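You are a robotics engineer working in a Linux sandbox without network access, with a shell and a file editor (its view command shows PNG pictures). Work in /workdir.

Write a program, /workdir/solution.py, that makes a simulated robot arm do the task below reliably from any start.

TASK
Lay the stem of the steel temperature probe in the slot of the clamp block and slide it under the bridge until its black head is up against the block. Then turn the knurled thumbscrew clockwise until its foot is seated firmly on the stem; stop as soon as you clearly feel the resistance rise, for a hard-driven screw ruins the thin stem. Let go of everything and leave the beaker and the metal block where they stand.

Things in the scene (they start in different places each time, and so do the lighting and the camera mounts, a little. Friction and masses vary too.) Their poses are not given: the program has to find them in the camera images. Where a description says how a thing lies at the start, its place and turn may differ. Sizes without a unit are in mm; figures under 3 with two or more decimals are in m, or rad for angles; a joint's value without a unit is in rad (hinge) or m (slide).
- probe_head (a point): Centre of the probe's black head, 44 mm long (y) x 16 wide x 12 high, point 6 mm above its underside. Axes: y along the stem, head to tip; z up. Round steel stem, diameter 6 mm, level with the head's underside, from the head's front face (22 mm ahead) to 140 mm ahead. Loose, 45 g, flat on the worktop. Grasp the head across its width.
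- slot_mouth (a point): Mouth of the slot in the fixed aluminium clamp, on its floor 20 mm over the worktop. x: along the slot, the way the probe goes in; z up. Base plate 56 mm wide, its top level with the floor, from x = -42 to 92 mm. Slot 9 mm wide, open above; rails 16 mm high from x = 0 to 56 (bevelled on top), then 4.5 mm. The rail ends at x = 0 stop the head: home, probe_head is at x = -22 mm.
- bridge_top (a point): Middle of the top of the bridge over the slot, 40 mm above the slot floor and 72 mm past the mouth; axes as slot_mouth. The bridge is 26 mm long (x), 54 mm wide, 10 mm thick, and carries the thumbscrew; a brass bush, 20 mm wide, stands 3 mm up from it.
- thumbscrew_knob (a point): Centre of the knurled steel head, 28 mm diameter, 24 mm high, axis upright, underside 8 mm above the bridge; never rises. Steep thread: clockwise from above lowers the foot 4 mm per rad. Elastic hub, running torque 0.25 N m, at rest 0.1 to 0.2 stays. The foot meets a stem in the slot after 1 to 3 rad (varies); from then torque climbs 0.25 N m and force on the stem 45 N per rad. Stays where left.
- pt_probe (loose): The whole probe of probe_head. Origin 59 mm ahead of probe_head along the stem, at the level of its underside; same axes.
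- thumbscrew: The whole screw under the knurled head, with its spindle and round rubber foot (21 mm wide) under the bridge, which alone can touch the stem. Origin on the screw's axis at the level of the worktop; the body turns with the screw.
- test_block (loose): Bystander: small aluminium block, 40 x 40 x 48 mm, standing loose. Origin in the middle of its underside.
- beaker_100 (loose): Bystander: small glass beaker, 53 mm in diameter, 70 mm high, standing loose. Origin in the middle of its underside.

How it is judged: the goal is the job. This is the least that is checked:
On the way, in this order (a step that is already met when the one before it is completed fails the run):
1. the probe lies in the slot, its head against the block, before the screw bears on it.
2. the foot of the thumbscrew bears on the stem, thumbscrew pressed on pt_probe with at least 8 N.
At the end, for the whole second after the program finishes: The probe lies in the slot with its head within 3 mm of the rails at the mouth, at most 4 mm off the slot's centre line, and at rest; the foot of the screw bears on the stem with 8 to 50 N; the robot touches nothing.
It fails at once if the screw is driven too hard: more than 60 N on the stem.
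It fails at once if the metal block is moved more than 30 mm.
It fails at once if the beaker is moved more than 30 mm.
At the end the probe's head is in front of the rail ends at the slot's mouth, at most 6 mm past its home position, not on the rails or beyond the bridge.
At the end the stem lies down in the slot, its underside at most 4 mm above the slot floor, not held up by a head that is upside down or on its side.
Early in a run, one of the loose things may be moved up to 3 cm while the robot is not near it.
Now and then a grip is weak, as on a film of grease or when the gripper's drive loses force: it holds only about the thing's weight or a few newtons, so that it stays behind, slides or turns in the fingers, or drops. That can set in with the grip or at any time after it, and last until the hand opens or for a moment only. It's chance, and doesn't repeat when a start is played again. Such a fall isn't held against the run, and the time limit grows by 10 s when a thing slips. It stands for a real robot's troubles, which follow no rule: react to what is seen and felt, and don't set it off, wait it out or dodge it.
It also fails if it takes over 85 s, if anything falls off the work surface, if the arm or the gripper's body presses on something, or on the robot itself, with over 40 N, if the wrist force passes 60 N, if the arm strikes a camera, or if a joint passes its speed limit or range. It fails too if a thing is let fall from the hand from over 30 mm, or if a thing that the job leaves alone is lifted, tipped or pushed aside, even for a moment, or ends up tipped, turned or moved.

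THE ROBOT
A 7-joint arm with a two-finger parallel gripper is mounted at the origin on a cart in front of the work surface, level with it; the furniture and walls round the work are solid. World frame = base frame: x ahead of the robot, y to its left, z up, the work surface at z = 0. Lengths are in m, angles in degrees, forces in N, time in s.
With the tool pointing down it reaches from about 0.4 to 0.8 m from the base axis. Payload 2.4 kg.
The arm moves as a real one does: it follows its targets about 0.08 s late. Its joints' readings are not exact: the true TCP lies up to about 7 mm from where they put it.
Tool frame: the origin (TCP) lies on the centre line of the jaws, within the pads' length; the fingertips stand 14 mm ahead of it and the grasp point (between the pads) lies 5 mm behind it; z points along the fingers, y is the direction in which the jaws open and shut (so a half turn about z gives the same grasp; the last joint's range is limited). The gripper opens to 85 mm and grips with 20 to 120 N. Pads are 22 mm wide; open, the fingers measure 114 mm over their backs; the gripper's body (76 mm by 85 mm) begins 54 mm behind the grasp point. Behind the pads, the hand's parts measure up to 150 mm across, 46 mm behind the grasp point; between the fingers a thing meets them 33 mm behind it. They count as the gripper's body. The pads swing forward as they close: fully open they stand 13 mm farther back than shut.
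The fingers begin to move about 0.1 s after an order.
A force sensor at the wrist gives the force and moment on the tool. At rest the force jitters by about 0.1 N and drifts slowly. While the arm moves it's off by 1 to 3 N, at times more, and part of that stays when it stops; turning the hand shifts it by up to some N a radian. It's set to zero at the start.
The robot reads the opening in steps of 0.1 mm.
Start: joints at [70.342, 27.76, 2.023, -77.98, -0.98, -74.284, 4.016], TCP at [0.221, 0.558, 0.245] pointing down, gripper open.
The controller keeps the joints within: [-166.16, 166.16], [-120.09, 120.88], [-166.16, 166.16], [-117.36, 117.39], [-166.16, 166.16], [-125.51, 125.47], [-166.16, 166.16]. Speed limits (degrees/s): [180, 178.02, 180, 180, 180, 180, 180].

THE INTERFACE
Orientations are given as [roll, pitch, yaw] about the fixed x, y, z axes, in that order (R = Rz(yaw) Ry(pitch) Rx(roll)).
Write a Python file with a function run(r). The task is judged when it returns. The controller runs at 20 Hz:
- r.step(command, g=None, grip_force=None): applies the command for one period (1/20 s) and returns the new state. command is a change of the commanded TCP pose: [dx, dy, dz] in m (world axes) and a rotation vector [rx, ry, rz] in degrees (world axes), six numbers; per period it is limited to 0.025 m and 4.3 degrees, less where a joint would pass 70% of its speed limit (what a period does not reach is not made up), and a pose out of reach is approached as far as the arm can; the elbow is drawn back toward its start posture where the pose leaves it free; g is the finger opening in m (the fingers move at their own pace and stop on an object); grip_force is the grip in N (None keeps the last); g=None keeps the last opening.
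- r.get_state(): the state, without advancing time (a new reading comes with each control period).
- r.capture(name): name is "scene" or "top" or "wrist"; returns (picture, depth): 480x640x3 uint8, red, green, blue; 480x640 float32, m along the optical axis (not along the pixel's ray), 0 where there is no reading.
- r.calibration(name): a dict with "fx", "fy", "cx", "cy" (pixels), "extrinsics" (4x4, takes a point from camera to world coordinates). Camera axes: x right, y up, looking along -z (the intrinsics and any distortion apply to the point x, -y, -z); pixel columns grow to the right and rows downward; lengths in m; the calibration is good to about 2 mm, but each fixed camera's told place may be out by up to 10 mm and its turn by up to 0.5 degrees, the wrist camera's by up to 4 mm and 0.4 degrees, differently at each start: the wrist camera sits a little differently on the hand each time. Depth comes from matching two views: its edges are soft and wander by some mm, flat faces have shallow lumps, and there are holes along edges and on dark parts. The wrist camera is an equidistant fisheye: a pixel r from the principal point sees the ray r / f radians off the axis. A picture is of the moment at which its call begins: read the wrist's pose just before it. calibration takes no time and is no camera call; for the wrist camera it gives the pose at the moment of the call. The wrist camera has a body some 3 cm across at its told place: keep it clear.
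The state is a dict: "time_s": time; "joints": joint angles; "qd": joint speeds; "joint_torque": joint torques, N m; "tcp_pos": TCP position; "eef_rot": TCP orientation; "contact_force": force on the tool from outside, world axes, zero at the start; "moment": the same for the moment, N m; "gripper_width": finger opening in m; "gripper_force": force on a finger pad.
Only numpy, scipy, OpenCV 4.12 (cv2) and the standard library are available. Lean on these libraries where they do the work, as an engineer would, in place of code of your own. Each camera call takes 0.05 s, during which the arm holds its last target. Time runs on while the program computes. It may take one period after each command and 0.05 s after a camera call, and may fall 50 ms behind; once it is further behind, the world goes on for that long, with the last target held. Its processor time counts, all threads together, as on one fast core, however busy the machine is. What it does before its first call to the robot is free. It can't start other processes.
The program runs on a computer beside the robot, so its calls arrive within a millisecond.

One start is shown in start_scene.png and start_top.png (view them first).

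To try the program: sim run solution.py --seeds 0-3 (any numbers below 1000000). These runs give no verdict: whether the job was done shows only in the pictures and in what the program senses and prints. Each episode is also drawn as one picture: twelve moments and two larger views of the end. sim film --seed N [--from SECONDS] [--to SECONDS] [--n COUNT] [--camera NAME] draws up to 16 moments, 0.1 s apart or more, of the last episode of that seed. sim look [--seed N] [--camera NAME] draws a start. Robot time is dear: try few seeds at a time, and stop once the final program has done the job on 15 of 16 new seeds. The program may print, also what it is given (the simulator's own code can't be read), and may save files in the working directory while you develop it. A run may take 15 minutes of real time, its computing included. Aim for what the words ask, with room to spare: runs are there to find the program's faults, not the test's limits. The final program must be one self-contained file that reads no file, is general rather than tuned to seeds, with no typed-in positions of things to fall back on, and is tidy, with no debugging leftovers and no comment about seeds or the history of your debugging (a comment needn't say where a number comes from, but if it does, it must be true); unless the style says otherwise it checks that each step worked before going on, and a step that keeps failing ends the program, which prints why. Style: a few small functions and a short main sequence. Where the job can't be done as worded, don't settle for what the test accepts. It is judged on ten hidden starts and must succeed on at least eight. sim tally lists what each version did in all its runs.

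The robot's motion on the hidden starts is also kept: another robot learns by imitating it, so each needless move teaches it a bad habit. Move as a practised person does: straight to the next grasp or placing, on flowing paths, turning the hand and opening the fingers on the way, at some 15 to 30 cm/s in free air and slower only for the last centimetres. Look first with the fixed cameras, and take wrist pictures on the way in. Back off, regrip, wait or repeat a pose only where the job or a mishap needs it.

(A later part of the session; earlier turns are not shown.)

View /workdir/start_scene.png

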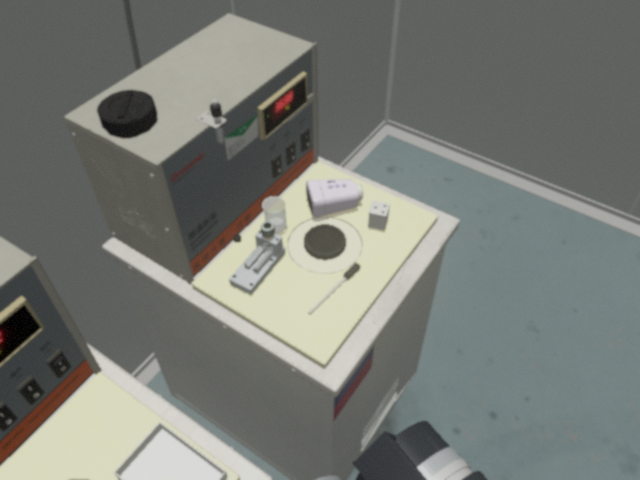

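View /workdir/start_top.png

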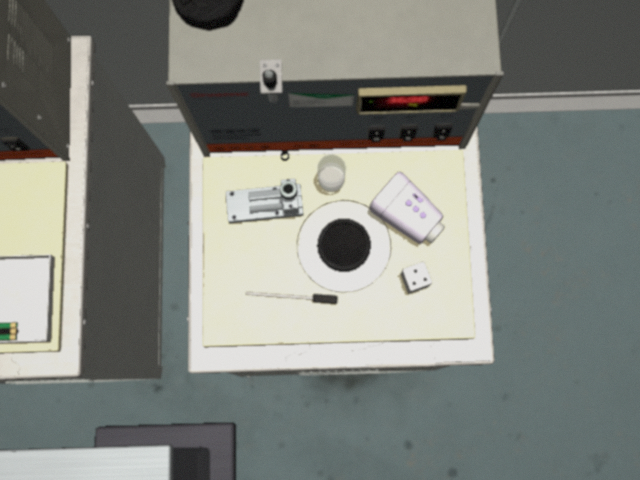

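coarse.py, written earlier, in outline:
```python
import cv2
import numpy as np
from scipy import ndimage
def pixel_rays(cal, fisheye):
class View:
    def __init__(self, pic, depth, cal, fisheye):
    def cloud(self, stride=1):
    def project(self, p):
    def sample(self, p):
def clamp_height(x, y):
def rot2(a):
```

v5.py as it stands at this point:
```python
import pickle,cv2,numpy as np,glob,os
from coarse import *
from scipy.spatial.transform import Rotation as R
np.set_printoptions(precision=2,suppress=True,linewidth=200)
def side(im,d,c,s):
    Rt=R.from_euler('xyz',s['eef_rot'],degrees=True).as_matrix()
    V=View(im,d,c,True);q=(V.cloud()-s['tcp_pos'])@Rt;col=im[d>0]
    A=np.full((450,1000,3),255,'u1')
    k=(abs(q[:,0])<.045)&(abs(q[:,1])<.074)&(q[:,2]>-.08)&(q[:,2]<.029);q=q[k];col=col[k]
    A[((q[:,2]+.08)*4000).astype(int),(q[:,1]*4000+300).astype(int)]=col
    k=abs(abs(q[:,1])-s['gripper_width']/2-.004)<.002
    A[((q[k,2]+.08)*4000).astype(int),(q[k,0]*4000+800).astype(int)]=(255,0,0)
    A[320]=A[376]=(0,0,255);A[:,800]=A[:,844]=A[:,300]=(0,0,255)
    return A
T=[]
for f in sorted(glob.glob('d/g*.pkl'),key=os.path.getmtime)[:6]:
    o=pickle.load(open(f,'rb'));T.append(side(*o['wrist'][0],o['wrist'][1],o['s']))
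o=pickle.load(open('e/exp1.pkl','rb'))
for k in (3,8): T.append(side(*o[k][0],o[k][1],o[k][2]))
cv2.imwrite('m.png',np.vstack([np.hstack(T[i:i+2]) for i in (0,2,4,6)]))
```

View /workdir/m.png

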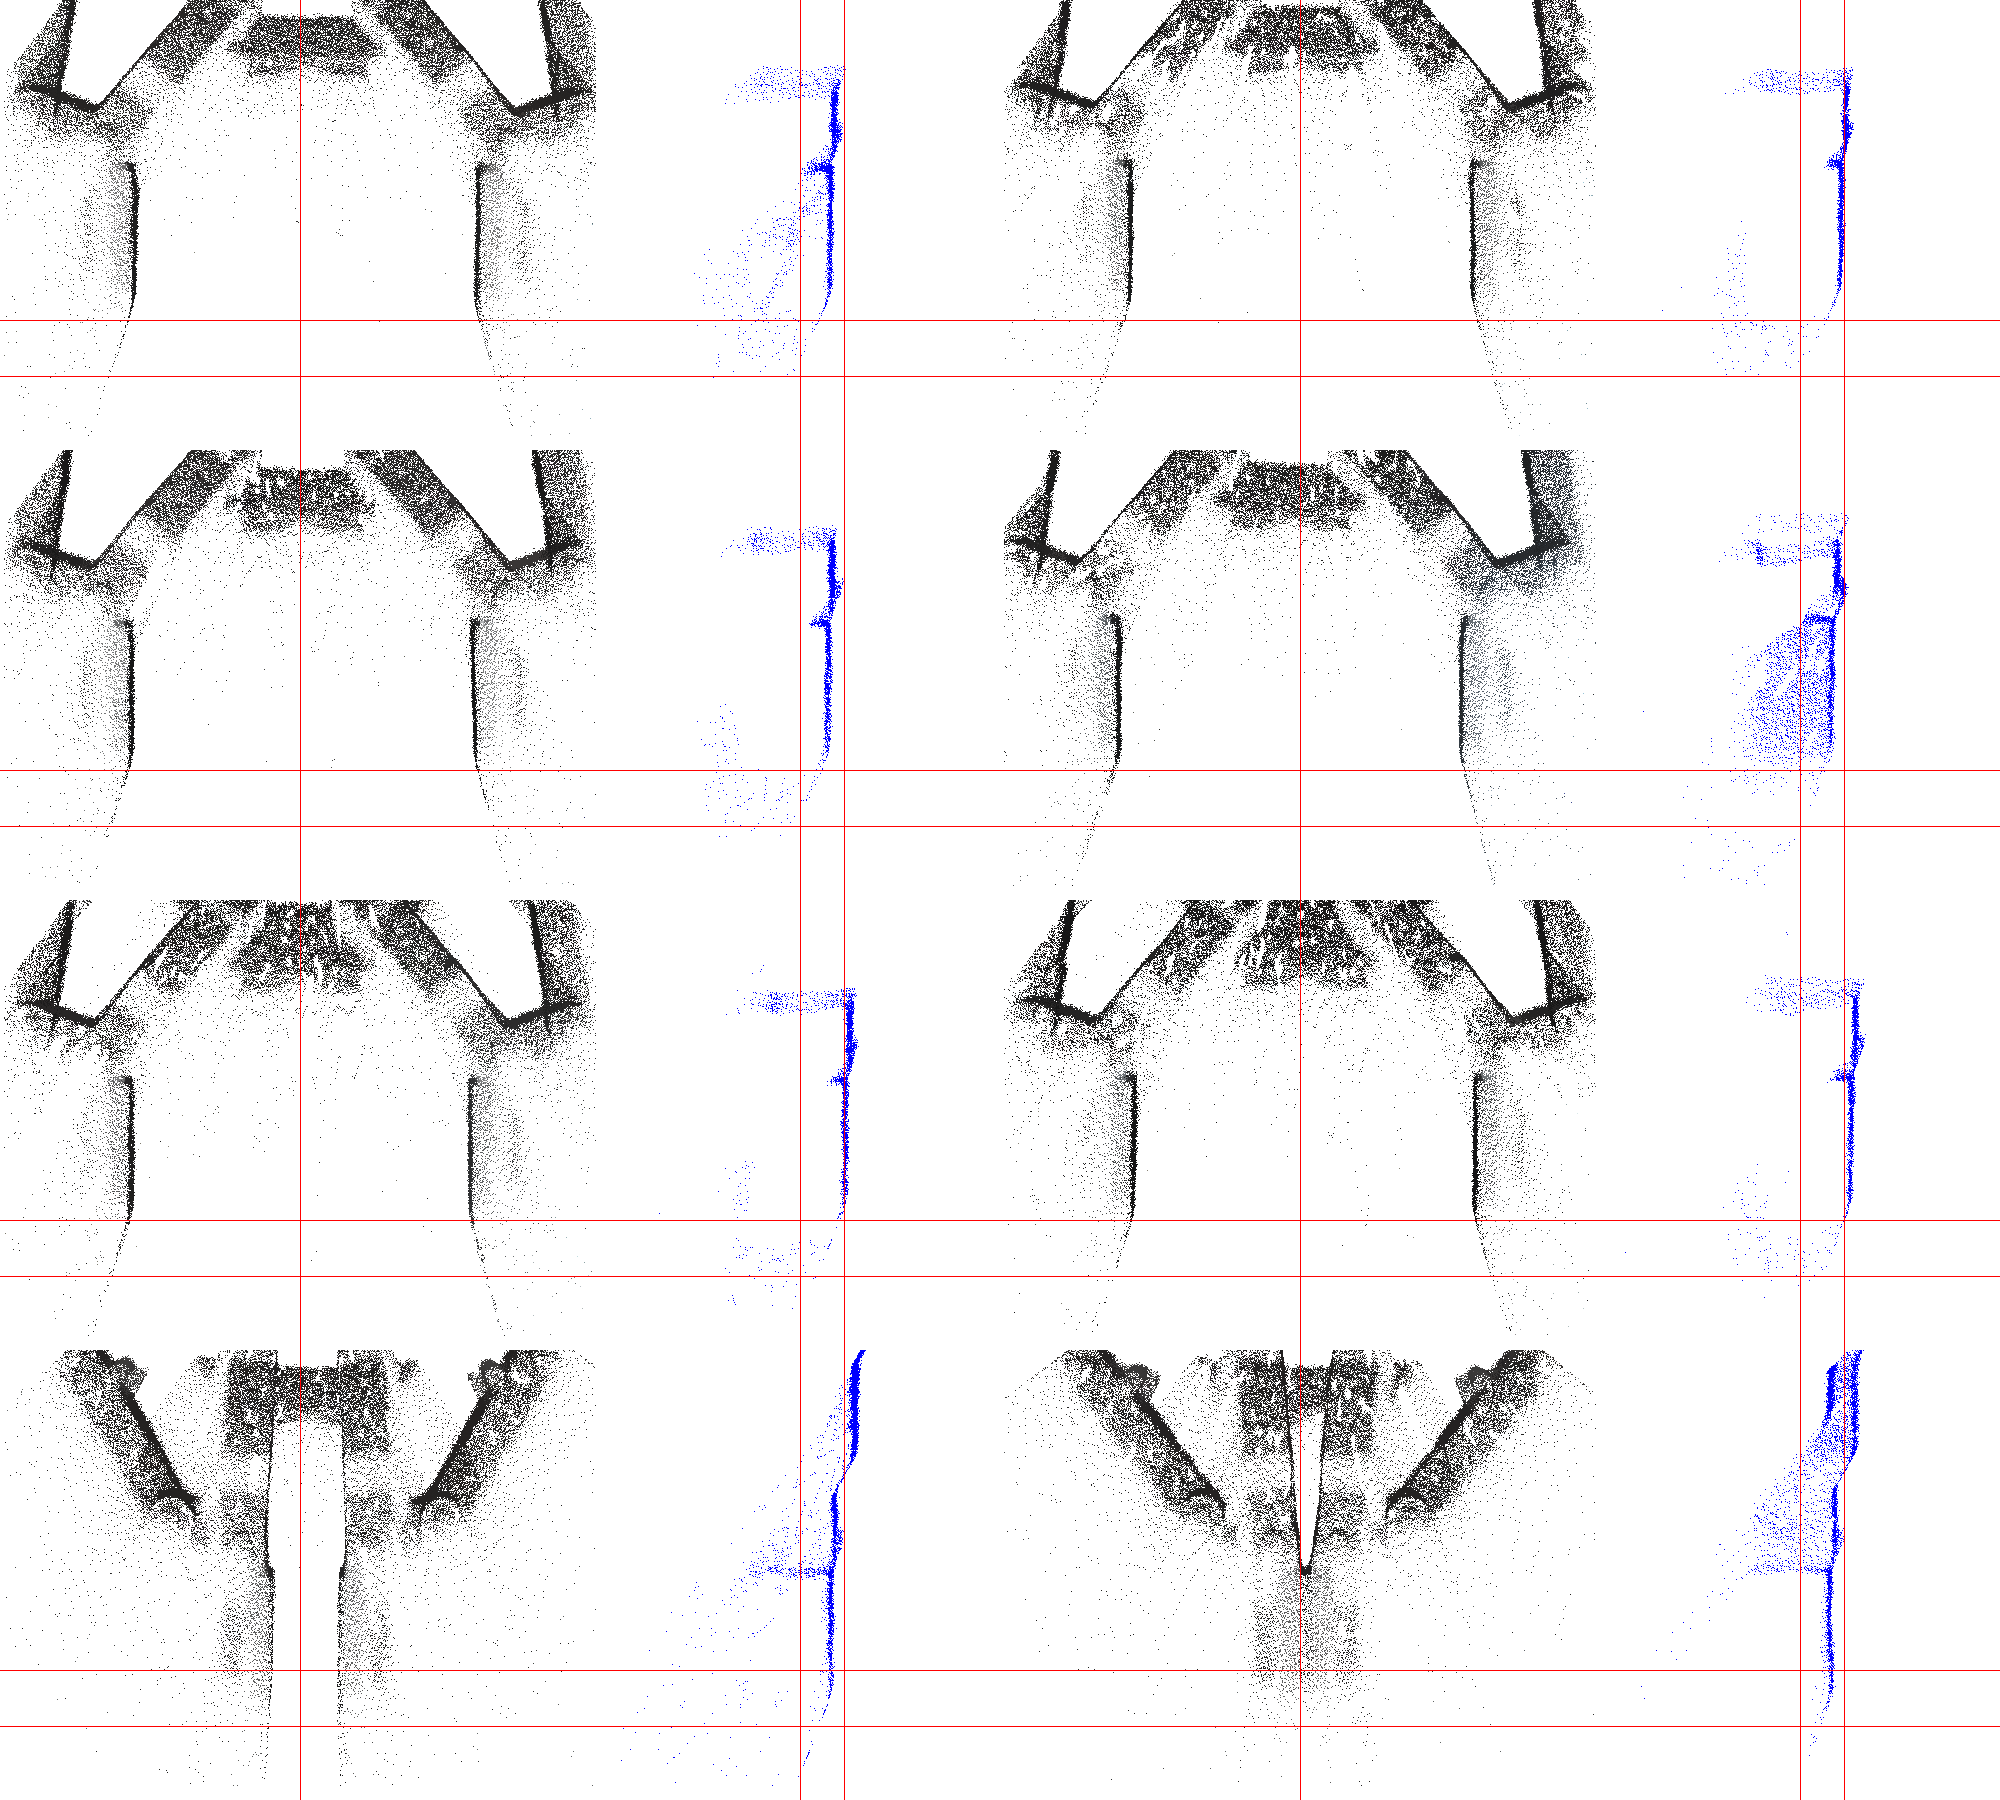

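```bash
cd /workdir; cat > v6.py <<'E'
import pickle,cv2,numpy as np,glob,os
from coarse import *
from scipy.spatial.transform import Rotation as R
np.set_printoptions(precision=2,suppress=True,linewidth=200)
def fit(q):
    q=q[np.abs(q-[0,0,-.035]).max(1)<.075]
    off=np.zeros(3)
    for tol in (.007,.004,.002,.001,.001):
        x,y,z=(q+off).T;a=np.abs(y)
        pad=(z>-.03)&(z<-.008)
        inner=pad&(np.abs(a-.0427)<tol)&(np.abs(x)<.007)
        l,r=np.median(y[inner&(y>0)]),np.median(y[inner&(y<0)])
        off[1]-=(l+r)/2
        front=pad&(np.abs(a-.0465)<.002)&(np.abs(x-.011)<tol)
        off[0]-=np.median(x[front])-.011
        e=z+.3*(a-.056)+.0535
        link=(np.abs(a-.056)<.003)&(np.abs(x)<.007)&(np.abs(e)<tol)
        off[2]-=np.median(e[link])
    return off,l-r,inner.sum(),front.sum(),link.sum(),np.std(e[link])*1e3
T=[];O=[]
for f in sorted(glob.glob('d/g*.pkl'),key=os.path.getmtime):
    o=pickle.load(open(f,'rb'));(im,d),c=o['wrist'];s=o['s']
    Rt=R.from_euler('xyz',s['eef_rot'],degrees=True).as_matrix()
    V=View(im,d,c,True);q=(V.cloud()-s['tcp_pos'])@Rt
    off,w,*n=fit(q);print(off*1e3,round(w*1e3,2),np.linalg.norm(off).round(4),n);O.append(off)
    V.pose[:3,3]+=Rt@off
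    g=np.dstack(np.meshgrid(np.arange(-.06,.06,.00015),np.arange(.012,-.04,-.00015)))
    P=np.dstack([np.full(g.shape[:2],.011),g[...,0],g[...,1]])@Rt.T+s['tcp_pos']
    a=V.sample(P)[...,::-1].clip(0,150)*1.7
    a[80]=(0,0,255);a[:,400-283]=a[:,400+283]=(0,0,255)
    T.append(np.hstack([a[:,:250],a[:,-250:]]))
print(np.mean(O,0)*1e3)
cv2.imwrite('m.png',np.vstack([np.hstack(T[i:i+3]) for i in (0,3,6,9)]).astype('u1'))
E
python3 v6.py
```

View /workdir/m.png

```text
[ 3.46 -1.61  0.03] 85.72 0.0038 [np.int64(1662), np.int64(820), np.int64(1566), np.float64(0.5125731820958389)]
[ 0.82 -0.43  1.04] 85.55 0.0014 [np.int64(1650), np.int64(768), np.int64(1427), np.float64(0.5166902376288287)]
[ 3.98 -0.71 -1.32] 85.66 0.0043 [np.int64(1619), np.int64(713), np.int64(1581), np.float64(0.49768434331628847)]
[ 2.87  2.48 -0.48] 85.68 0.0038 [np.int64(1736), np.int64(782), np.int64(1569), np.float64(0.5011934312959683)]
[-0.27 -0.2  -3.11] 84.7 0.0031 [np.int64(1679), np.int64(652), np.int64(1651), np.float64(0.5018838476473713)]
[-1.72 -1.14 -2.46] 85.33 0.0032 [np.int64(1632), np.int64(668), np.int64(1712), np.float64(0.4934363258539392)]
[ 1.09 -1.46  2.21] 85.16 0.0029 [np.int64(1696), np.int64(801), np.int64(1669), np.float64(0.5079822926531053)]
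[1.17 0.88 0.17] 85.19 0.0015 [np.int64(1700), np.int64(731), np.int64(1485), np.float64(0.48913181687871554)]
[1.8  1.31 0.15] 85.26 0.0022 [np.int64(1485), np.int64(737), np.int64(1556), np.float64(0.4841791120283888)]
[ 3.12  2.28 -2.3 ] 84.89 0.0045 [np.int64(1392), np.int64(680), np.int64(1546), np.float64(0.5022384648572358)]
[ 4.26 -1.19 -2.21] 85.67 0.0049 [np.int64(1445), np.int64(716), np.int64(1473), np.float64(0.5287377537336465)]
[ 1.03 -1.82  0.16] 85.36 0.0021 [np.int64(1841), np.int64(760), np.int64(1738), np.float64(0.5065680991950293)]
[ 1.8  -0.13 -0.68]
```

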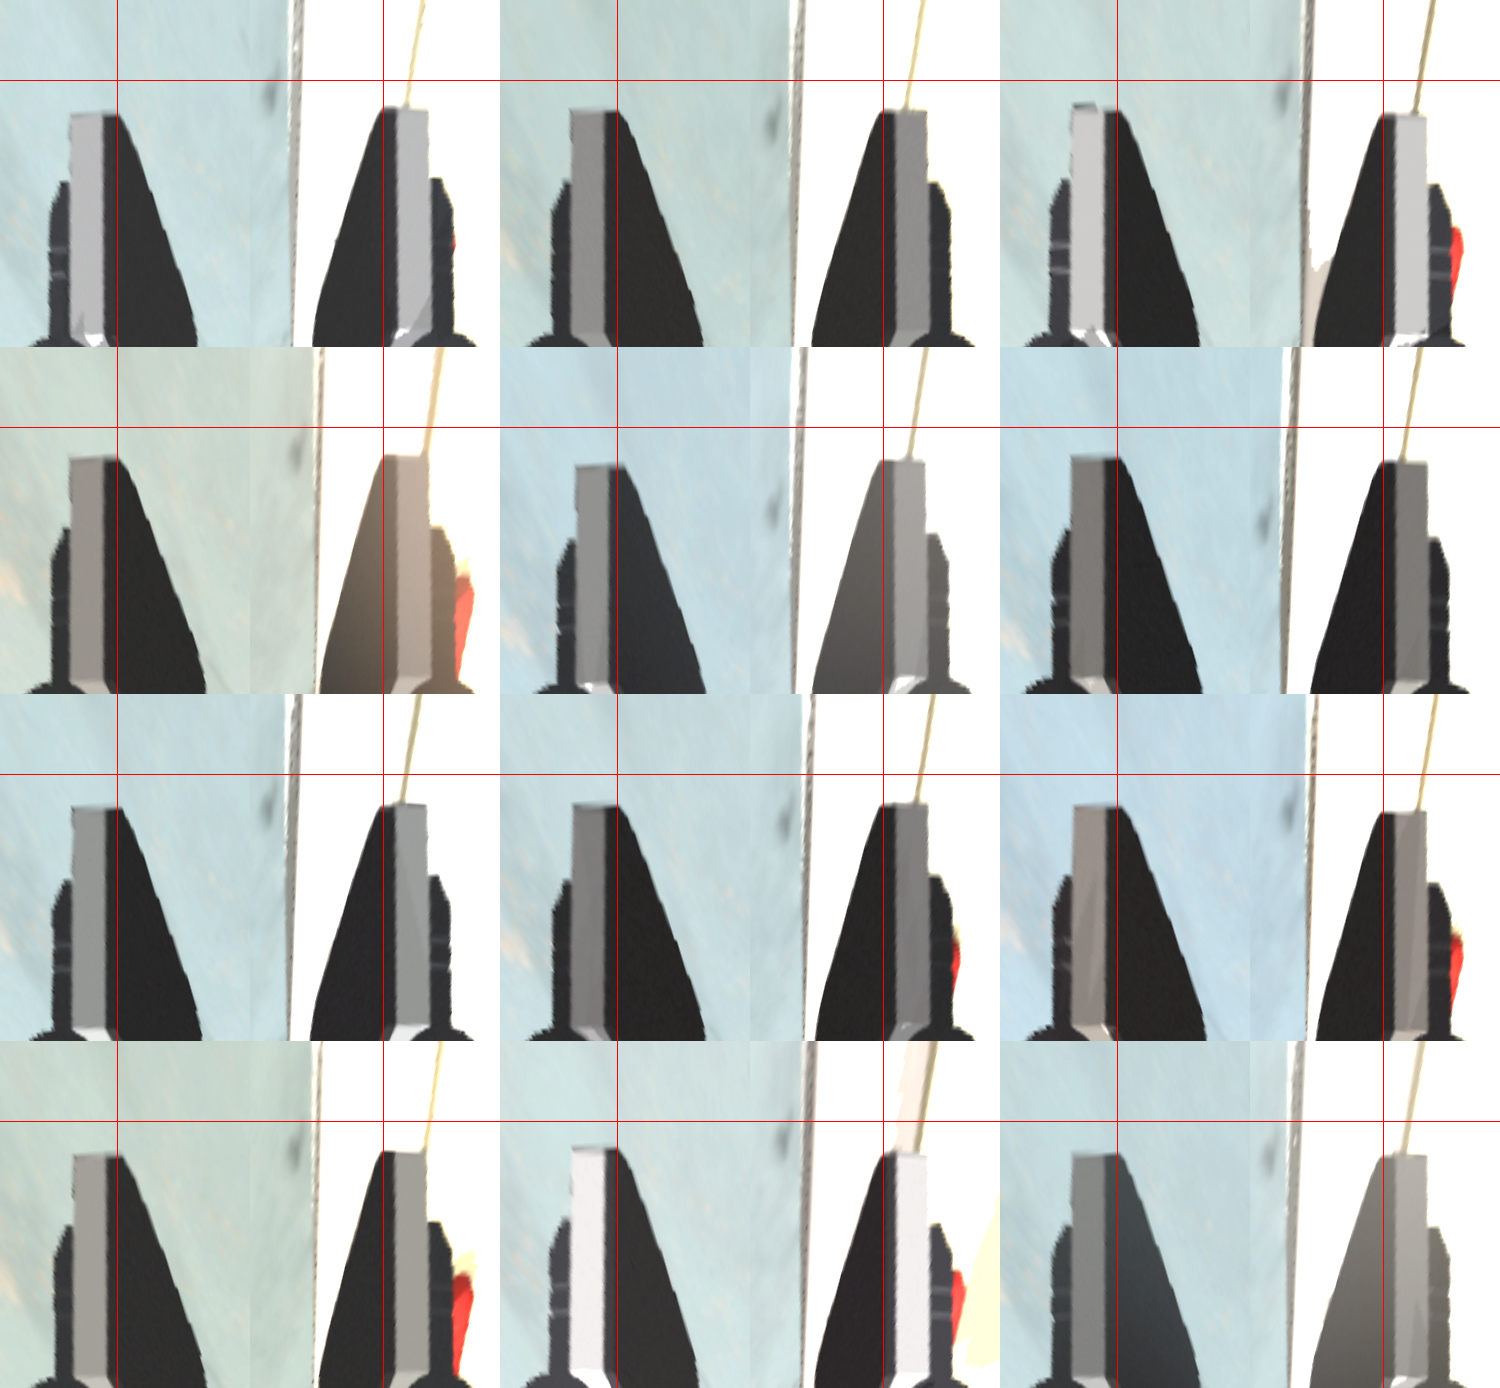

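```bash
cd /workdir; cat > solution.py <<'E'
"""Lay the temperature probe in the clamp, slide it home and seat the thumbscrew.

Lengths are in m and angles in rad. A pose is [x, y, z, yaw, pitch, roll] of a frame with
x ahead and z up; for the hand, x is the camera's side and zero tilt points the fingers down.
"""
from collections import deque, namedtuple
from functools import lru_cache

import cv2
import numpy as np
from scipy import ndimage
from scipy.spatial.transform import Rotation

DT = 0.05
FAST, TURN_RATE = 0.28, np.radians(75)
FINGERTIP = 0.014                       # below the TCP
KNUCKLE_OUT, KNUCKLE_UP = 0.067, 0.085  # widest point of the hand, from the TCP
CAMERA_OUT, CAMERA_RADIUS = 0.065, 0.02
HEAD_LENGTH, HEAD_WIDTH, HEAD_HEIGHT = 0.044, 0.016, 0.012
STEM_RADIUS, TIP = 0.003, 0.140
GRASP = np.array([0.005, 0.0, FINGERTIP + 0.002 - STEM_RADIUS])  # TCP from the stem's axis at mid-head
FLOOR, HOME, KNOB_X, KNOB_TOP = 0.020, -0.022, 0.072, 0.072
SCREW_X, SCREW_Y = -0.031, 0.022        # the two dark screws on the plate before the mouth
HOVER_X, HOVER_Z = -0.112, 0.045        # where the head waits before the stem is laid in
WALL_MARGIN = 0.014                     # includes the flange on the instrument's corner
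RUNNING_TORQUE, SEATING_RISE = 0.25, 0.14
TRIES = 4

Scene = namedtuple("Scene", "clamp wall heights origin")
CELL = 0.004


class Failure(Exception):
    """A step that cannot be completed."""


# ---------------------------------------------------------------- geometry

def rotation(pose):
    return Rotation.from_euler("ZYX", pose[3:])


def level(position, yaw):
    return np.array([*position, yaw, 0.0, 0.0])


def to_world(pose, points):
    return np.asarray(points) @ rotation(pose).as_matrix().T + pose[:3]


def to_local(pose, points):
    return (np.asarray(points) - pose[:3]) @ rotation(pose).as_matrix()


def shifted(pose, x=0.0, y=0.0, z=0.0):
    return np.r_[to_world(pose, [x, y, z]), pose[3:]]


def at_height(pose, z):
    return level([pose[0], pose[1], z], pose[3])


def wrap(angle, centre=0.0):
    return (angle - centre + np.pi) % (2 * np.pi) - np.pi + centre


def bearing(pose):
    return np.arctan2(pose[1], pose[0])


def grid(xs, ys, z=0.0):
    return np.dstack([*np.meshgrid(xs, ys, indexing="ij"), np.full((len(xs), len(ys)), z)])


@lru_cache
def pixel_rays(fx, fy, cx, cy, fisheye):
    v, u = np.mgrid[:480, :640].astype(np.float32)
    x, y = (u - cx) / fx, (v - cy) / fy
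    if fisheye:
        angle = np.maximum(np.hypot(x, y), 1e-6)
        x, y = x * np.tan(angle) / angle, y * np.tan(angle) / angle
    return np.dstack([x, -y, -np.ones_like(x)]).astype(np.float32)


class View:
    """One picture with depth, and the poses of camera and hand at that moment."""

    def __init__(self, r, name, hand, mount_error=(0, 0, 0)):
        cal = r.calibration(name)
        self.rgb, self.depth = r.capture(name)
        self.hand, self.fisheye = hand, name == "wrist"
        self.lens = [float(cal[k]) for k in ("fx", "fy", "cx", "cy")]
        extrinsics = np.array(cal["extrinsics"])
        self.axes, self.eye = extrinsics[:3, :3], extrinsics[:3, 3] + rotation(hand).apply(mount_error)

    def cloud(self, stride=2):
        depth = self.depth[::stride, ::stride]
        rays = pixel_rays(*self.lens, self.fisheye)[::stride, ::stride]
        return (rays * depth[..., None])[depth > 0] @ self.axes.T + self.eye

    def colours(self, points):
        """The picture resampled at a grid of world points."""
        q = ((points - self.eye) @ self.axes).astype(np.float32)
        x, y = -q[..., 0] / q[..., 2], q[..., 1] / q[..., 2]
        if self.fisheye:
            t = np.maximum(np.hypot(x, y), 1e-9)
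            scale = np.arctan(t) / t
            x, y = x * scale, y * scale
        fx, fy, cx, cy = self.lens
        return cv2.remap(self.rgb, cx + fx * x, cy + fy * y, cv2.INTER_LINEAR)

    def grey(self, points):
        return cv2.cvtColor(self.colours(points), cv2.COLOR_RGB2GRAY)


# ---------------------------------------------------------------- motion

class Arm:
    """Runs a goal along straight legs; the hand follows it smoothed, so that moves flow together."""

    WINDOW = np.hanning(10)[1:-1] / np.hanning(10).sum()

    def __init__(self, r):
        self.r, self.state = r, r.get_state()
        self.opening, self.grip = None, None
        self.mount_error = np.zeros(3)
        self.goal = self.sent = self.pose()
        self.trail = deque([self.goal] * len(self.WINDOW), maxlen=len(self.WINDOW))
        self.recent = deque([self.goal] * 4, maxlen=4)
        self.give = np.zeros(3)         # how far the hand has yielded to contact

    def pose(self, near_yaw=0.0):
        roll, pitch, yaw = np.radians(self.state["eef_rot"])
        return np.array([*self.state["tcp_pos"], wrap(yaw, near_yaw), pitch, wrap(roll - np.pi)])

    def force(self):
        return np.array(self.state["contact_force"])

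    def step(self, free=True):
        """One control period. In slow free motion, what the arm has fallen short by is made up."""
        self.trail.append(self.goal)
        target = self.WINDOW @ np.array(self.trail) + np.r_[self.give, 0, 0, 0]
        turn = (rotation(target) * rotation(self.sent).inv()).as_rotvec(degrees=True)
        self.state = self.r.step([*(target - self.sent)[:3], *turn], self.opening, self.grip)
        self.sent = target
        self.recent.append(target)
        change = np.abs(self.recent[-1] - self.recent[0]) / (3 * DT)
        if free and change[:3].max() < 0.07 and change[3:].max() < 0.25:
            expected = 0.4 * self.recent[-2] + 0.6 * self.recent[-3]
            self.sent = target + 0.2 * np.clip(self.pose(target[3]) - expected, -0.02, 0.02)

    def along(self, poses, speed=FAST, turn_rate=TURN_RATE):
        """Advance the goal through the poses, yielding the index reached before each period."""
        path = np.array([self.goal, *poses])
        legs = np.diff(path, axis=0)
        times = np.r_[0, np.cumsum(1e-6 + np.maximum(np.linalg.norm(legs[:, :3], axis=1) / speed,
                                                     np.linalg.norm(legs[:, 3:], axis=1) / turn_rate))]
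        for t in np.linspace(0, times[-1], int(np.ceil(times[-1] / DT)) + 1)[1:]:
            self.goal = np.array([np.interp(t, times, column) for column in path.T])
            yield max(np.searchsorted(times, t) - 2, 0)

    def move(self, poses, speed=FAST):
        for _ in self.along(poses, speed):
            self.step()

    def settle(self, periods=8, free=True):
        for _ in range(periods):
            self.step(free)

    def halt(self):
        """Stop at the pose last sent."""
        self.goal, self.give = self.sent, np.zeros(3)
        self.trail.extend([self.goal] * len(self.WINDOW))

    def yield_to(self, force, deadband, gain):
        self.give = self.give + np.clip(gain * (force - np.clip(force, -deadband, deadband)), -0.0006, 0.0006)

    def close(self, grip):
        """Close the fingers until they stand still, and return their opening."""
        self.opening, self.grip = 0.0, grip
        for period in range(40):
            before = self.state["gripper_width"]
            self.step(free=False)
            if period > 4 and abs(self.state["gripper_width"] - before) < 0.0002:
                break
        return self.state["gripper_width"]

    def open(self, width):
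        self.opening = width
        for _ in range(20):
            self.step(free=False)
            if self.state["gripper_width"] > width - 0.005:
                break

    def look(self, name="wrist"):
        self.state = self.r.get_state()
        error = self.mount_error if name == "wrist" else np.zeros(3)
        return View(self.r, name, self.pose(self.goal[3]), error)


# ---------------------------------------------------------------- seeing

def wrist_mount_error(view):
    """The camera's offset from its told place, from three flat faces of the fully open fingers."""
    points = to_local(view.hand, view.cloud(1))
    points = points[(np.abs(points[:, 0]) < 0.02) & (np.abs(points[:, 2] - 0.035) < 0.04)]
    error = np.zeros(3)
    for tolerance in (0.007, 0.004, 0.002, 0.001, 0.001):
        x, y, z = (points + error).T
        out, on_pad, central = np.abs(y), (z > 0.008) & (z < 0.030), np.abs(x) < 0.007
        front, link = x - 0.0105, z - 0.0535 - 0.3 * (out - 0.056)
        inside = on_pad & central & (np.abs(out - 0.0427) < tolerance)
        error -= [np.median(front[on_pad & (np.abs(out - 0.0465) < 0.002) & (np.abs(front) < tolerance)]),
                  (np.median(y[inside & (y > 0)]) + np.median(y[inside & (y < 0)])) / 2,
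                  np.median(link[central & (np.abs(out - 0.056) < 0.003) & (np.abs(link) < tolerance)])]
    if not np.linalg.norm(error) < 0.008:
        raise Failure("the wrist camera does not show the fingers where they should be")
    return error


def clamp_shape(points):
    """The clamp's height over the worktop, at points in its own frame."""
    x, y = points[..., 0], np.abs(points[..., 1])
    return np.select([np.hypot(x - KNOB_X, y) < 0.014, (np.abs(x - KNOB_X) < 0.013) & (y < 0.027),
                      (x > 0) & (x < 0.056) & (y < 0.016), (x > -0.042) & (x < 0.092) & (y < 0.028)],
                     [FLOOR + KNOB_TOP, FLOOR + 0.040, FLOOR + 0.012, FLOOR]).astype(np.float32)


def match_clamp(heights, origin):
    """The slot mouth's pose, by matching the clamp's shape to the height map at every heading."""
    relief = cv2.GaussianBlur(np.clip(heights, 0, 0.12), (0, 0), 0.8)
    span = np.arange(-21, 22) * CELL

    def match(yaw):
        mouth = shifted(level([0, 0, 0], yaw), x=-0.025)
        local = to_local(mouth, grid(span, span))
        mask = ((np.abs(local[..., 0] - 0.025) < 0.075) & (np.abs(local[..., 1]) < 0.038)).astype(np.float32)
        shape = cv2.GaussianBlur(clamp_shape(local), (0, 0), 1.0)
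        misfit, _, (j, i), _ = cv2.minMaxLoc(cv2.matchTemplate(relief, shape, cv2.TM_SQDIFF, mask=mask))
        centre = origin + (np.array([i, j]) + len(span) / 2) * CELL
        return np.sqrt(misfit / mask.sum()), yaw, level([*(centre + mouth[:2]), FLOOR], yaw)

    _, yaw, _ = min(map(match, np.radians(np.arange(-180, 180, 15))))
    misfit, _, clamp = min(map(match, yaw + np.radians(np.arange(-10, 11, 2))))
    if misfit > 0.016:
        raise Failure("the clamp is not to be seen")
    return clamp


def survey(view):
    """Height map, clamp and the face of the instrument behind it (a pose, x into the face)."""
    centre = (view.eye - view.axes[:, 2] * view.eye[2] / view.axes[2, 2])[:2]
    size = 160
    origin = centre - size * CELL / 2
    points = view.cloud(1)
    cells = np.floor((points[:, :2] - origin) / CELL).astype(int)
    inside = ((cells >= 0) & (cells < size)).all(axis=1)
    points, cells = points[inside], cells[inside]
    basis, z = np.c_[points[:, :2], np.ones(len(points))], points[:, 2]
    for tolerance in (0.02, 0.01, 0.006):
        flat = np.flatnonzero(np.abs(z) < tolerance)[::10]
        z = z - basis @ np.linalg.lstsq(basis[flat], z[flat], rcond=None)[0]
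    heights = np.full((size, size), -np.inf, np.float32)
    np.maximum.at(heights, tuple(cells.T), z.astype(np.float32))
    heights = heights[tuple(ndimage.distance_transform_edt(np.isinf(heights), return_indices=True)[1])]
    clamp = match_clamp(heights, origin)
    face = points[(z > 0.13) & (z < 0.28) & (np.abs(points[:, 1] - clamp[1]) < 0.15), :2]
    dx, dy, x, y = cv2.fitLine(face[::4].astype(np.float32), cv2.DIST_HUBER, 0.003, 1e-3, 1e-3).ravel()
    return Scene(clamp, level([x, y, 0], np.arctan(-dx / dy)), ndimage.median_filter(heights, 3), origin)


def height_at(scene, points, radius=0.0):
    """The highest thing within the radius of each point."""
    heights = ndimage.maximum_filter(scene.heights, 2 * round(radius / CELL) + 1)
    cells = (points[..., :2] - scene.origin) / CELL - 0.5
    return ndimage.map_coordinates(heights, np.moveaxis(cells, -1, 0), order=0, mode="nearest")


def dark_bars(view, centre, reach, pitch):
    """Level poses of the dark shapes about the size of the probe's head, the best fitting first."""
    span = np.arange(-reach, reach, pitch)
    grey = view.grey(grid(centre[0] + span, centre[1] + span, centre[2]))
    found = []
    for threshold in (45, 60, 80, 105, 135):
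        for outline in cv2.findContours((grey < threshold).astype(np.uint8), cv2.RETR_LIST, cv2.CHAIN_APPROX_SIMPLE)[0]:
            (j, i), (a, b), angle = cv2.minAreaRect(outline)
            length, width = (max(a, b) + 1) * pitch, (min(a, b) + 1) * pitch
            if 0.036 < length < 0.056 and 0.011 < width < 0.025 and cv2.contourArea(outline) > 0.75 * a * b:
                yaw = np.radians((90 if a > b else 0) - angle)
                position = centre + [i * pitch - reach, j * pitch - reach, 0]
                found.append((abs(length - 0.046) + 2 * abs(width - 0.017), level(position, yaw)))
    return [pose for _, pose in sorted(found, key=lambda item: item[0])]


def probe_from_above(view, scene):
    """The probe's rough pose: the dark bar on the worktop, headed the way a thin line leaves it."""
    centre = np.r_[scene.origin + len(scene.heights) * CELL / 2, HEAD_HEIGHT / 2]
    bars = [bar for bar in dark_bars(view, centre, 0.3, 0.0015) if -0.01 < height_at(scene, bar[None])[0] < 0.05]
    if not bars:
        raise Failure("the probe is not to be seen")
    strip = grid(np.arange(0.03, 0.135, 0.003), np.arange(-4, 5) * 0.0015, -STEM_RADIUS)

    def line_contrast(pose):
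        colours = view.colours(to_world(pose, strip)).astype(float)
        beside = (colours[:, :1] + colours[:, -1:]) / 2
        return np.abs(np.median(colours - beside, axis=0))[2:-2].sum()

    headings = bars[0][3] + np.radians(np.r_[-6:7, 174:187])
    return max((level(bars[0][:3], yaw) for yaw in headings), key=line_contrast)


def probe_from_wrist(view, guess, reach):
    """The pose of the stem's axis at mid-head, or None if no probe is in view near the guess."""
    points = view.cloud()
    points = points[(np.abs(points[:, :2] - guess[:2]).max(axis=1) < reach + 0.06) & (points[:, 2] < 0.06)]
    for bar in dark_bars(view, guess[:3] + [0, 0, 0.003], reach, reach / 160)[:6]:
        x, y, z = to_local(bar, points).T
        on_head = (np.abs(x) < 0.015) & (np.abs(y) < 0.005)
        if on_head.sum() < 10:
            continue
        top = np.median(z[on_head])
        ends = [(np.abs(y) < 0.002) & (np.abs(x - side * 0.038) < 0.01) for side in (1, -1)]
        ahead, behind = (np.median(z[end]) if end.any() else top - HEAD_HEIGHT for end in ends)
        if not (top - min(ahead, behind) > 0.007 and abs(ahead - behind) > 0.002):
            continue
        yaw = bar[3] + (np.pi if behind > ahead else 0)
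        middle = bar[2] + top - HEAD_HEIGHT / 2
        position = view.eye + (bar[:3] - view.eye) * (middle - view.eye[2]) / (bar[2] - view.eye[2])
        return level(position - [0, 0, STEM_RADIUS], yaw)
    return None


def stem_in_hand(view):
    """The held probe's pose in the hand's frame, or None if it has dropped or sagged."""
    x, y, z = to_local(view.hand, view.cloud()).T
    near = (np.abs(y) < 0.007) & (np.abs(z + GRASP[2]) < 0.012)
    axis = []
    for station in np.arange(0.03, 0.10, 0.007):
        ring = near & (np.abs(x - station) < 0.0035)
        if ring.sum() > 8:
            crest = ring & (z > np.percentile(z[ring], 85) - 0.002)
            axis.append([station, y[crest].mean(), np.percentile(z[crest], 70) - STEM_RADIUS])
    if len(axis) < 7:
        return None
    axis = np.array(axis)
    slope, start = np.polyfit(axis[:, 0] + GRASP[0], axis[:, 1:], 1)
    print("stem", np.degrees(slope).round(2), (start * 1e3).round(1), len(axis))
    if abs(slope[1]) > np.radians(4) or abs(start[1] + GRASP[2]) > 0.004:
        return None
    return np.array([-GRASP[0], 0, start[1], 0, -slope[1], 0])


def clamp_from_wrist(view, guess):
    """The slot mouth's exact pose, from the plate's height and its two screws; None if unseen."""
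    x, y, z = to_local(guess, view.cloud()).T
    plate = (np.abs(x + 0.02) < 0.012) & (np.abs(y) < 0.025) & (np.abs(z) < 0.01)
    if plate.sum() < 100:
        return None
    frame = shifted(guess, x=SCREW_X, z=np.median(z[plate]))
    pitch = 0.00025
    points = to_world(frame, grid(np.arange(-0.026, 0.026, pitch), np.arange(-0.048, 0.048, pitch), 0.001))
    shade = cv2.GaussianBlur(np.log(view.grey(points).astype(np.float32) + 10), (0, 0), 1.5)
    di, dj = np.gradient(shade)
    strength = np.hypot(di, dj) + 0.02
    i, j = np.mgrid[-20:21, -20:21] * pitch
    radius = np.hypot(i, j) + 1e-9
    ring = np.exp(-((radius - 0.004) / 0.0005) ** 2) + np.exp(-((radius - 0.0018) / 0.0005) ** 2)
    ring /= ring.sum() * radius
    roundness = cv2.filter2D(di / strength, -1, ring * i) + cv2.filter2D(dj / strength, -1, ring * j)
    peaks = np.argwhere((roundness == ndimage.maximum_filter(roundness, 21)) & (roundness > 0.3))
    pairs = [(roundness[tuple(a)] + roundness[tuple(b)], tuple(a), tuple(b)) for a in peaks for b in peaks
             if b[1] > a[1] and abs(np.linalg.norm(b - a) * pitch - 2 * SCREW_Y) < 0.002
             and abs(b[0] - a[0]) * pitch < 0.009]
    if not pairs:
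        return None
    centres = []
    for a, b in max(pairs)[1:]:
        patch = np.s_[max(a - 3, 0):a + 4, max(b - 3, 0):b + 4]
        weights = np.maximum(roundness[patch] - 0.75 * roundness[a, b], 0)
        centres.append(np.average(points[patch].reshape(-1, 3), axis=0, weights=weights.ravel()))
    right, left = centres
    print("screws", max(pairs)[0], np.linalg.norm(left - right))
    yaw = wrap(bearing(left - right) - np.pi / 2, guess[3])
    return shifted(level([*((left + right) / 2)[:2], frame[2]], yaw), x=-SCREW_X)


# ---------------------------------------------------------------- planning

def wall_gap(scene, pose):
    return -to_local(scene.wall, pose[:3])[0]


def leaned(scene, probe):
    """The probe rolled about its stem just enough for the knuckles to clear the instrument."""
    side = np.sin(scene.wall[3] - probe[3])
    room = (wall_gap(scene, probe) - WALL_MARGIN) / max(abs(side), 0.1)
    up = KNUCKLE_UP + GRASP[2]
    lean = np.arctan2(KNUCKLE_OUT, up) - np.arcsin(np.clip(room / np.hypot(KNUCKLE_OUT, up), -1, 1))
    return np.r_[probe[:5], np.sign(side) * np.clip(lean, 0, 0.5)]


def lean_lift(probe, half_width=0.015):
    """How much a rolled probe must be raised for the lower fingertip to stay clear."""
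    return half_width * abs(np.sin(probe[5]))


def hand_for(probe, held):
    """The hand's pose that puts the probe, held as given, at the wanted pose."""
    turn = rotation(probe) * rotation(held).inv()
    yaw, pitch, roll = turn.as_euler("ZYX")
    return np.array([*(probe[:3] - turn.apply(held[:3])), wrap(yaw, probe[3]), pitch, roll])


def slot_pose(scene, x, head_lift):
    """The probe with its head at x along the slot and raised a little, its tip just off the floor."""
    probe = leaned(scene, shifted(scene.clamp, x=x, z=STEM_RADIUS))
    lift = head_lift + max(lean_lift(probe) - 0.001, 0)
    return probe + [0, 0, lift, 0, (lift - 0.0007) / TIP, 0]


def swing(start, end):
    """Poses on an arc about the robot's base that comes down towards its end."""
    poses = []
    for u in np.linspace(0, 1, 21)[1:]:
        angle = bearing(start) + u * (bearing(end) - bearing(start))
        radius = (1 - u) * np.hypot(*start[:2]) + u * np.hypot(*end[:2])
        pose = start + u * (end - start)
        pose[:3] = radius * np.cos(angle), radius * np.sin(angle), start[2] + u ** 3 * (end[2] - start[2])
        poses.append(pose)
    return poses


def outline(poses):
    """Points along the probe at each of the poses."""
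    along = np.outer(np.linspace(-HEAD_LENGTH / 2, TIP, 18), [1, 0, 0])
    return np.array([to_world(at_height(pose, 0), along) for pose in poses])


def carry_path(scene, start):
    """Probe poses from where it lies to above the slot, as low as the things below allow."""
    end = shifted(scene.clamp, x=HOVER_X, z=HOVER_Z)
    poses = np.linspace(start, end, 31)
    for pose in poses[1:]:
        overreach = TIP * np.cos(pose[3] - scene.wall[3]) + 0.03 - wall_gap(scene, pose)
        pose[:3] -= rotation(scene.wall).apply([max(overreach, 0), 0, 0])
    points = outline(poses)
    below = height_at(scene, points, 0.012)
    needed = np.where(below < 0.13, below, 0).max(axis=1) + 0.025
    around = height_at(scene, poses, KNUCKLE_OUT)
    needed = np.maximum(needed, np.where(around < 0.13, around, 0) - 0.025)
    needed = np.maximum(needed, np.linspace(start[2] + 0.03, end[2], len(poses)))
    travel = np.r_[0, np.cumsum(np.linalg.norm(np.diff(points, axis=0), axis=2).max(axis=1))]
    poses[:, 2] = (needed - 0.5 * np.maximum(np.abs(travel[:, None] - travel) - 0.02, 0)).max(axis=1)
    return [leaned(scene, pose) for pose in poses]


# ---------------------------------------------------------------- the job

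NOMINAL_HOLD = level(-GRASP, 0.0)


def reachable(probe):
    """The same pose with its yaw counted within the last joint's range."""
    return level(probe[:3], wrap(probe[3], bearing(probe) - np.radians(8)))


def approach_probe(arm, scene, guess):
    """Come in over the probe and return its pose as the wrist camera sees it."""
    arm.opening = 0.034
    for _ in range(TRIES):
        guess = reachable(guess)
        above = hand_for(leaned(scene, at_height(guess, 0.125)), NOMINAL_HOLD)
        arm.move(swing(arm.goal, above))
        arm.move([shifted(above, z=-0.04)], 0.14)
        view = arm.look()
        probe = probe_from_wrist(view, guess, 0.08)
        if probe is None:
            probe = probe_from_wrist(view, guess, 0.2)
        if probe is None:
            arm.move([at_height(arm.goal, 0.2), level([np.hypot(*guess[:2]), 0, 0.25], arm.goal[3])])
            arm.settle()
            guess = probe_from_above(arm.look("top"), scene)
        elif np.linalg.norm((probe - guess)[:2]) < 0.05 and abs(wrap(probe[3] - guess[3])) < 0.6:
            return level(probe[:3], wrap(probe[3], guess[3]))
        else:
            guess = probe
    raise Failure("the wrist camera does not find the probe")


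def grasp_probe(arm, scene, probe):
    probe = leaned(scene, probe)
    hand = hand_for(probe + [0, 0, lean_lift(probe, 0.02), 0, 0, 0], NOMINAL_HOLD)
    arm.move([shifted(hand, z=0.045), shifted(hand, z=0.012)], 0.15)
    arm.move([hand], 0.05)
    arm.settle(5)
    return abs(arm.close(80) - HEAD_WIDTH) < 0.0025


def put_down(arm, scene, passed):
    """Lay a sagging probe on the last clear spot it passed over, its tip leading."""
    ground = height_at(scene, outline(passed), 0.008)
    clear = np.flatnonzero((np.abs(ground) < 0.012).all(axis=1) & (np.array(passed)[:, 5] == 0))
    index = clear[-1] if len(clear) else 0
    spot = at_height(passed[index], STEM_RADIUS)
    steepest = np.arcsin(min(passed[index][2] / TIP, 0.8))
    arc = [shifted(spot, x=TIP * (1 - np.cos(a)), z=TIP * np.sin(a)) for a in np.linspace(steepest, 0, 8)]
    arm.grip = 20
    arm.move([hand_for(pose, NOMINAL_HOLD) for pose in passed[:index:-1] + arc[:1]], 0.15)
    unloaded = arm.force()
    for _ in arm.along([hand_for(pose, NOMINAL_HOLD) for pose in arc], 0.06):
        arm.yield_to(arm.force() - unloaded, 8, 1e-4)
        arm.step(free=False)
    arm.settle(6, free=False)
    release(arm)
    return spot


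def release(arm):
    arm.halt()
    arm.open(0.03)
    arm.move([shifted(arm.goal, z=0.07)], 0.2)


def carry(arm, scene, probe):
    """Bring the probe over the slot. Returns the last wrist view and None, or None and where it was lost."""
    path = carry_path(scene, probe)
    for period, index in enumerate(arm.along([hand_for(pose, NOMINAL_HOLD) for pose in path], 0.22)):
        arm.step()
        if arm.state["gripper_width"] < HEAD_WIDTH / 2:
            return None, at_height(path[index], STEM_RADIUS)
        if period % 12 == 10 and stem_in_hand(arm.look()) is None:
            return None, put_down(arm, scene, path[:index + 1])
    arm.settle(5)
    view = arm.look()
    if stem_in_hand(view) is None:
        return None, put_down(arm, scene, path)
    return view, None


def slide_home(arm, scene, held, start_x):
    """Lower the stem into the slot and slide it on until the head is felt against the rails."""
    unloaded = arm.force()
    axes = rotation(scene.clamp)
    stations = np.linspace(start_x, HOME - 0.005, 8)
    run_in = [slot_pose(scene, x, np.interp(x, [-0.04, HOME], [0.003, 0.0005])) for x in stations]
    legs = [([run_in[0] + [0, 0, 0.018, 0, 0, 0]], 0.12), (run_in[:1], 0.05), (run_in, 0.07),
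            ([slot_pose(scene, HOME, 0.0005), slot_pose(scene, HOME + 0.008, 0.0005)], 0.012)]
    for poses, speed in legs[0 if arm.goal[2] > run_in[0][2] + 0.03 else 1:]:
        for _ in arm.along([hand_for(pose, held) for pose in poses], speed):
            force = axes.inv().apply(arm.force() - unloaded)
            head = to_local(scene.clamp, to_world(arm.pose(), held[:3]))
            print("slide", (head * 1e3).round(1), force.round(1), arm.state["moment"].round(3))
            if force[0] < -(4 if head[0] > HOME - 0.004 else 10) or np.linalg.norm(force) > 20:
                return
            arm.yield_to(axes.apply(force * [0, 1, 1]), 2.5, 1e-4)
            arm.step(free=np.linalg.norm(force) < 2)


def is_in_slot(scene, probe):
    x, y, z = to_local(scene.clamp, probe[:3])
    return (-0.09 < x < HOME + 0.004 and abs(y) < 0.004 and abs(z - STEM_RADIUS) < 0.003
            and abs(wrap(probe[3] - scene.clamp[3])) < 0.1)


def place_probe(arm, scene, guess):
    """Get the probe home, starting afresh after any mishap. Returns the scene with the clamp exact."""
    probe = None
    for _ in range(TRIES):
        if probe is None:
            probe = approach_probe(arm, scene, guess)
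        guess, in_slot = probe, is_in_slot(scene, probe)
        print("probe", probe)
        probe = None
        if not grasp_probe(arm, scene, guess):
            print("The grasp missed the head.")
            release(arm)
            continue
        if in_slot:
            held, start_x = NOMINAL_HOLD, to_local(scene.clamp, guess[:3])[0]
        else:
            view, lost_at = carry(arm, scene, guess)
            if view is None:
                print("The probe slipped on the way.")
                guess = lost_at
                continue
            clamp = clamp_from_wrist(view, scene.clamp)
            print("clamp", scene.clamp, clamp)
            if clamp is None:
                put_down(arm, scene, carry_path(scene, guess))
                raise Failure("the wrist camera does not find the clamp")
            wall = scene.wall + np.r_[(clamp - scene.clamp)[:2], 0, 0, 0, 0]
            scene, held, start_x = scene._replace(clamp=clamp, wall=wall), stem_in_hand(view), HOVER_X + 0.015
        slide_home(arm, scene, held, start_x)
        guess = level(to_world(arm.pose(), held[:3]), scene.clamp[3])
        release(arm)
        seen = probe_from_wrist(arm.look(), guess, 0.06)
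        print("placed", None if seen is None else (to_local(scene.clamp, seen[:3]) * 1e3, np.degrees(wrap(seen[3] - scene.clamp[3]))))
        if seen is not None and is_in_slot(scene, seen):
            if to_local(scene.clamp, seen[:3])[0] > HOME - 0.002:
                return scene
            probe = level(seen[:3], scene.clamp[3])
        print("The probe is not home.")
    raise Failure("the probe could not be brought home")


def turning_range(scene, knob):
    """The hand's first and last yaw for a clockwise stroke, within the joint's range and clear of the wall."""
    last = bearing(knob) - np.radians(160)
    first = last + np.radians(225)
    room = (wall_gap(scene, knob) - 0.012 - CAMERA_RADIUS) / CAMERA_OUT
    if room < 1:
        first = min(first, scene.wall[3] - np.arccos(room))
    return first, last


def turn_stroke(arm, last):
    """Turn clockwise. True once the torque has risen clearly, False if the stroke ends or the grip slips."""
    unloaded, idle = arm.force(), arm.state["moment"][2]
    if abs(arm.close(60) - 0.028) > 0.004:
        return False
    first = arm.goal[3]
    torques = deque(maxlen=3)
    for _ in arm.along([level(arm.goal[:3], last)], turn_rate=np.radians(55)):
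        arm.yield_to((arm.force() - unloaded) * [1, 1, 0], 3, 4e-5)
        arm.step(free=False)
        torques.append(arm.state["moment"][2] - idle)
        print("turn", round(first - arm.pose(arm.goal[3])[3], 3), round(torques[-1], 3), (arm.force() - unloaded).round(1), arm.state["gripper_force"])
        if np.median(torques) > RUNNING_TORQUE + SEATING_RISE - 0.03:
            return True
    return False


def seat_screw(arm, scene):
    knob = shifted(scene.clamp, x=KNOB_X, z=KNOB_TOP - 0.021 + FINGERTIP)
    first, last = turning_range(scene, knob)
    print("knob", knob, wall_gap(scene, knob), np.degrees([first, last]))
    hand = level(knob[:3], first)
    arm.opening = 0.044
    arm.move([at_height(arm.goal, hand[2] + 0.035), shifted(hand, z=0.04)])
    arm.move([hand], 0.09)
    for _ in range(TRIES + 1):
        arm.settle()
        seated = turn_stroke(arm, last)
        arm.halt()
        arm.open(0.044)
        if seated:
            arm.move([shifted(arm.goal, z=0.06)], 0.2)
            arm.settle()
            return
        arm.move([level(arm.goal[:3], min(first, arm.goal[3] + np.radians(110)))])
    raise Failure("the thumbscrew's resistance never rose")


def run(r):
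    arm = Arm(r)
    try:
        top = arm.look("top")
        arm.mount_error = wrist_mount_error(arm.look())
        scene = survey(top)
        scene = place_probe(arm, scene, probe_from_above(top, scene))
        seat_screw(arm, scene)
        print("The probe is home and the thumbscrew is seated.")
    except Failure as reason:
        print(f"Stopped: {reason}.")
E
cat > dev.py <<'E'
import pickle,os,time,numpy as np
np.set_printoptions(precision=4,suppress=True,linewidth=200)
S={'__name__':'sol'};exec(compile(open('/workdir/solution.py').read(),'solution','exec'),S)
class Rec:
    def __init__(s,r): s.r=r;s.log=[];s.caps=[]
    def step(s,c,g=None,f=None):
        st=s.r.step(c,g,f);s.log.append((np.array(c),g,st));return st
    def get_state(s): return s.r.get_state()
    def calibration(s,n): s.cal=s.r.calibration(n);return s.cal
    def capture(s,n):
        st=s.r.get_state();o=s.r.capture(n);s.caps.append((n,o,s.cal,st));return o
def run(r):
    R=Rec(r)
    try: S['run'](R)
    finally:
        f='e/r%d.pkl'%os.getpid();pickle.dump((R.log,R.caps),open(f,'wb'));print('saved',f)
E
cat > off.py <<'E'
import pickle,glob,os,time,numpy as np,solution as S
np.set_printoptions(precision=4,suppress=True,linewidth=200)
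class F:
    def __init__(s,cap,cal,st): s.c,s.k,s.s=cap,cal,st
    def calibration(s,n): return s.k
    def capture(s,n): return s.c
    def get_state(s): return s.s
def view(n,cap,cal,st,err=np.zeros(3)):
    a=S.Arm(F(cap,cal,st));a.mount_error=err;return a.look(n)
if __name__=='__main__':
  for f in sorted(glob.glob('d/g*.pkl'),key=os.path.getmtime):
    o=pickle.load(open(f,'rb'));t=time.process_time()
    top=view('top',*o['top'],o['s']);e=S.wrist_mount_error(view('wrist',*o['wrist'],o['s']));sc=S.survey(top);p=S.probe_from_above(top,sc)
    t=time.process_time()-t;P=np.array(S.carry_path(sc,S.reachable(p)))
    print(e*1e3,sc.clamp[:2],np.degrees(sc.clamp[3]).round(),p[:2],np.degrees(S.wrap(p[3])).round(),round(t,2),P[:,2].max().round(3),P[-1,2].round(3),np.degrees(P[-1,5]).round())
  o=pickle.load(open(sorted(glob.glob('d/g*.pkl'),key=os.path.getmtime)[0],'rb'))
  top=view('top',*o['top'],o['s']);e=S.wrist_mount_error(view('wrist',*o['wrist'],o['s']));sc=S.survey(top);p=S.probe_from_above(top,sc)
  for c in pickle.load(open('e/exp1.pkl','rb')):
    v=view('wrist',*c,e);t=time.process_time();a=S.probe_from_wrist(v,p,.08);t1=time.process_time();b=S.clamp_from_wrist(v,sc.clamp);print(a,b,t1-t,time.process_time()-t1)
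E
OMP_NUM_THREADS=1 OPENBLAS_NUM_THREADS=1 python3 off.py
```

```text
[ 2.9561  1.5975 -0.0071] [ 0.5979 -0.2685] -99.0 [ 0.3724 -0.269 ] -11.0 0.16 0.119 0.095 14.0
[ 0.3191  0.4298 -1.0306] [ 0.5636 -0.3033] -88.0 [ 0.3899 -0.4035] 59.0 0.13 0.096 0.082 0.0
[3.4821 0.7053 1.3204] [ 0.6074 -0.2671] -99.0 [ 0.393 -0.275] -101.0 0.14 0.084 0.072 18.0
[ 2.3691 -2.4845  0.4841] [ 0.5518 -0.2767] -77.0 [ 0.4683 -0.3244] -168.0 0.14 0.068 0.067 0.0
[-0.7698  0.1944  3.1169] [ 0.5776 -0.286 ] -103.0 [ 0.3569 -0.2659] -1.0 0.13 0.112 0.083 13.0
[-2.218   1.1384  2.4583] [ 0.5613 -0.2723] -96.0 [ 0.4128 -0.2662] -108.0 0.14 0.076 0.065 0.0
[ 0.593   1.4588 -2.2157] [ 0.5629 -0.2747] -88.0 [ 0.3646 -0.394 ] 76.0 0.13 0.095 0.088 0.0
[ 0.666  -0.8919 -0.1692] [ 0.5772 -0.277 ] -99.0 [ 0.4148 -0.3609] 50.0 0.13 0.103 0.103 6.0
[ 1.305  -1.3004 -0.1548] [ 0.5105 -0.2588] -81.0 [ 0.434 -0.373] -114.0 0.13 0.114 0.111 0.0
[ 2.6244 -2.2801  2.3084] [ 0.5781 -0.3123] -97.0 [ 0.4862 -0.273 ] -129.0 0.14 0.095 0.095 5.0
[3.7607 1.1886 2.2152] [ 0.3758 -0.3979] -99.0 [ 0.4114 -0.3064] -25.0 0.14 0.066 0.066 0.0
[ 0.5346  1.8188 -0.1617] [ 0.5822 -0.3343] -84.0 [ 0.4208 -0.3563] 78.0 0.15 0.065 0.065 0.0
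[ 0.3671 -0.2631  0.0032 -0.1651  0.      0.    ] None 0.02313553800000001 0.0035030809999998525
[ 0.367  -0.2641  0.0035 -0.1698  0.      0.    ] None 0.017281426999999905 0.00394407199999991
[ 0.37   -0.2798  0.0029 -0.1674  0.      0.    ] None 0.012968196000000098 0.0038698620000001682
screws 1.6094985 0.0430599802142223
[ 0.3703 -0.2811  0.0013 -0.1604  0.      0.    ] [ 0.5946 -0.2651  0.019  -1.775   0.      0.    ] 0.012109294000000048 0.015974095999999882
screws 1.5996292 0.04322222236575666
None [ 0.5939 -0.2662  0.0191 -1.7799  0.      0.    ] 0.011206806000000125 0.01611604600000005
screws 1.5236871 0.043303651972479894
[ 0.3702 -0.2819  0.002  -0.1722  0.      0.    ] [ 0.5945 -0.2656  0.0198 -1.774   0.      0.    ] 0.013305885999999933 0.01647955699999981
[ 0.37   -0.2806  0.0024 -0.1691  0.      0.    ] None 0.01297128599999997 0.015542106000000278
screws 1.609566 0.04302198952643357
[ 0.3686 -0.2807  0.0033 -0.1614  0.      0.    ] [ 0.5931 -0.2649  0.0193 -1.7758  0.      0.    ] 0.012184605999999931 0.015835985999999913
screws 1.5992748 0.04308172951803953
[ 0.3714 -0.2804  0.0026 -0.1651  0.      0.    ] [ 0.5953 -0.2645  0.02   -1.7739  0.      0.    ] 0.012608444000000052 0.015568456000000008
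```

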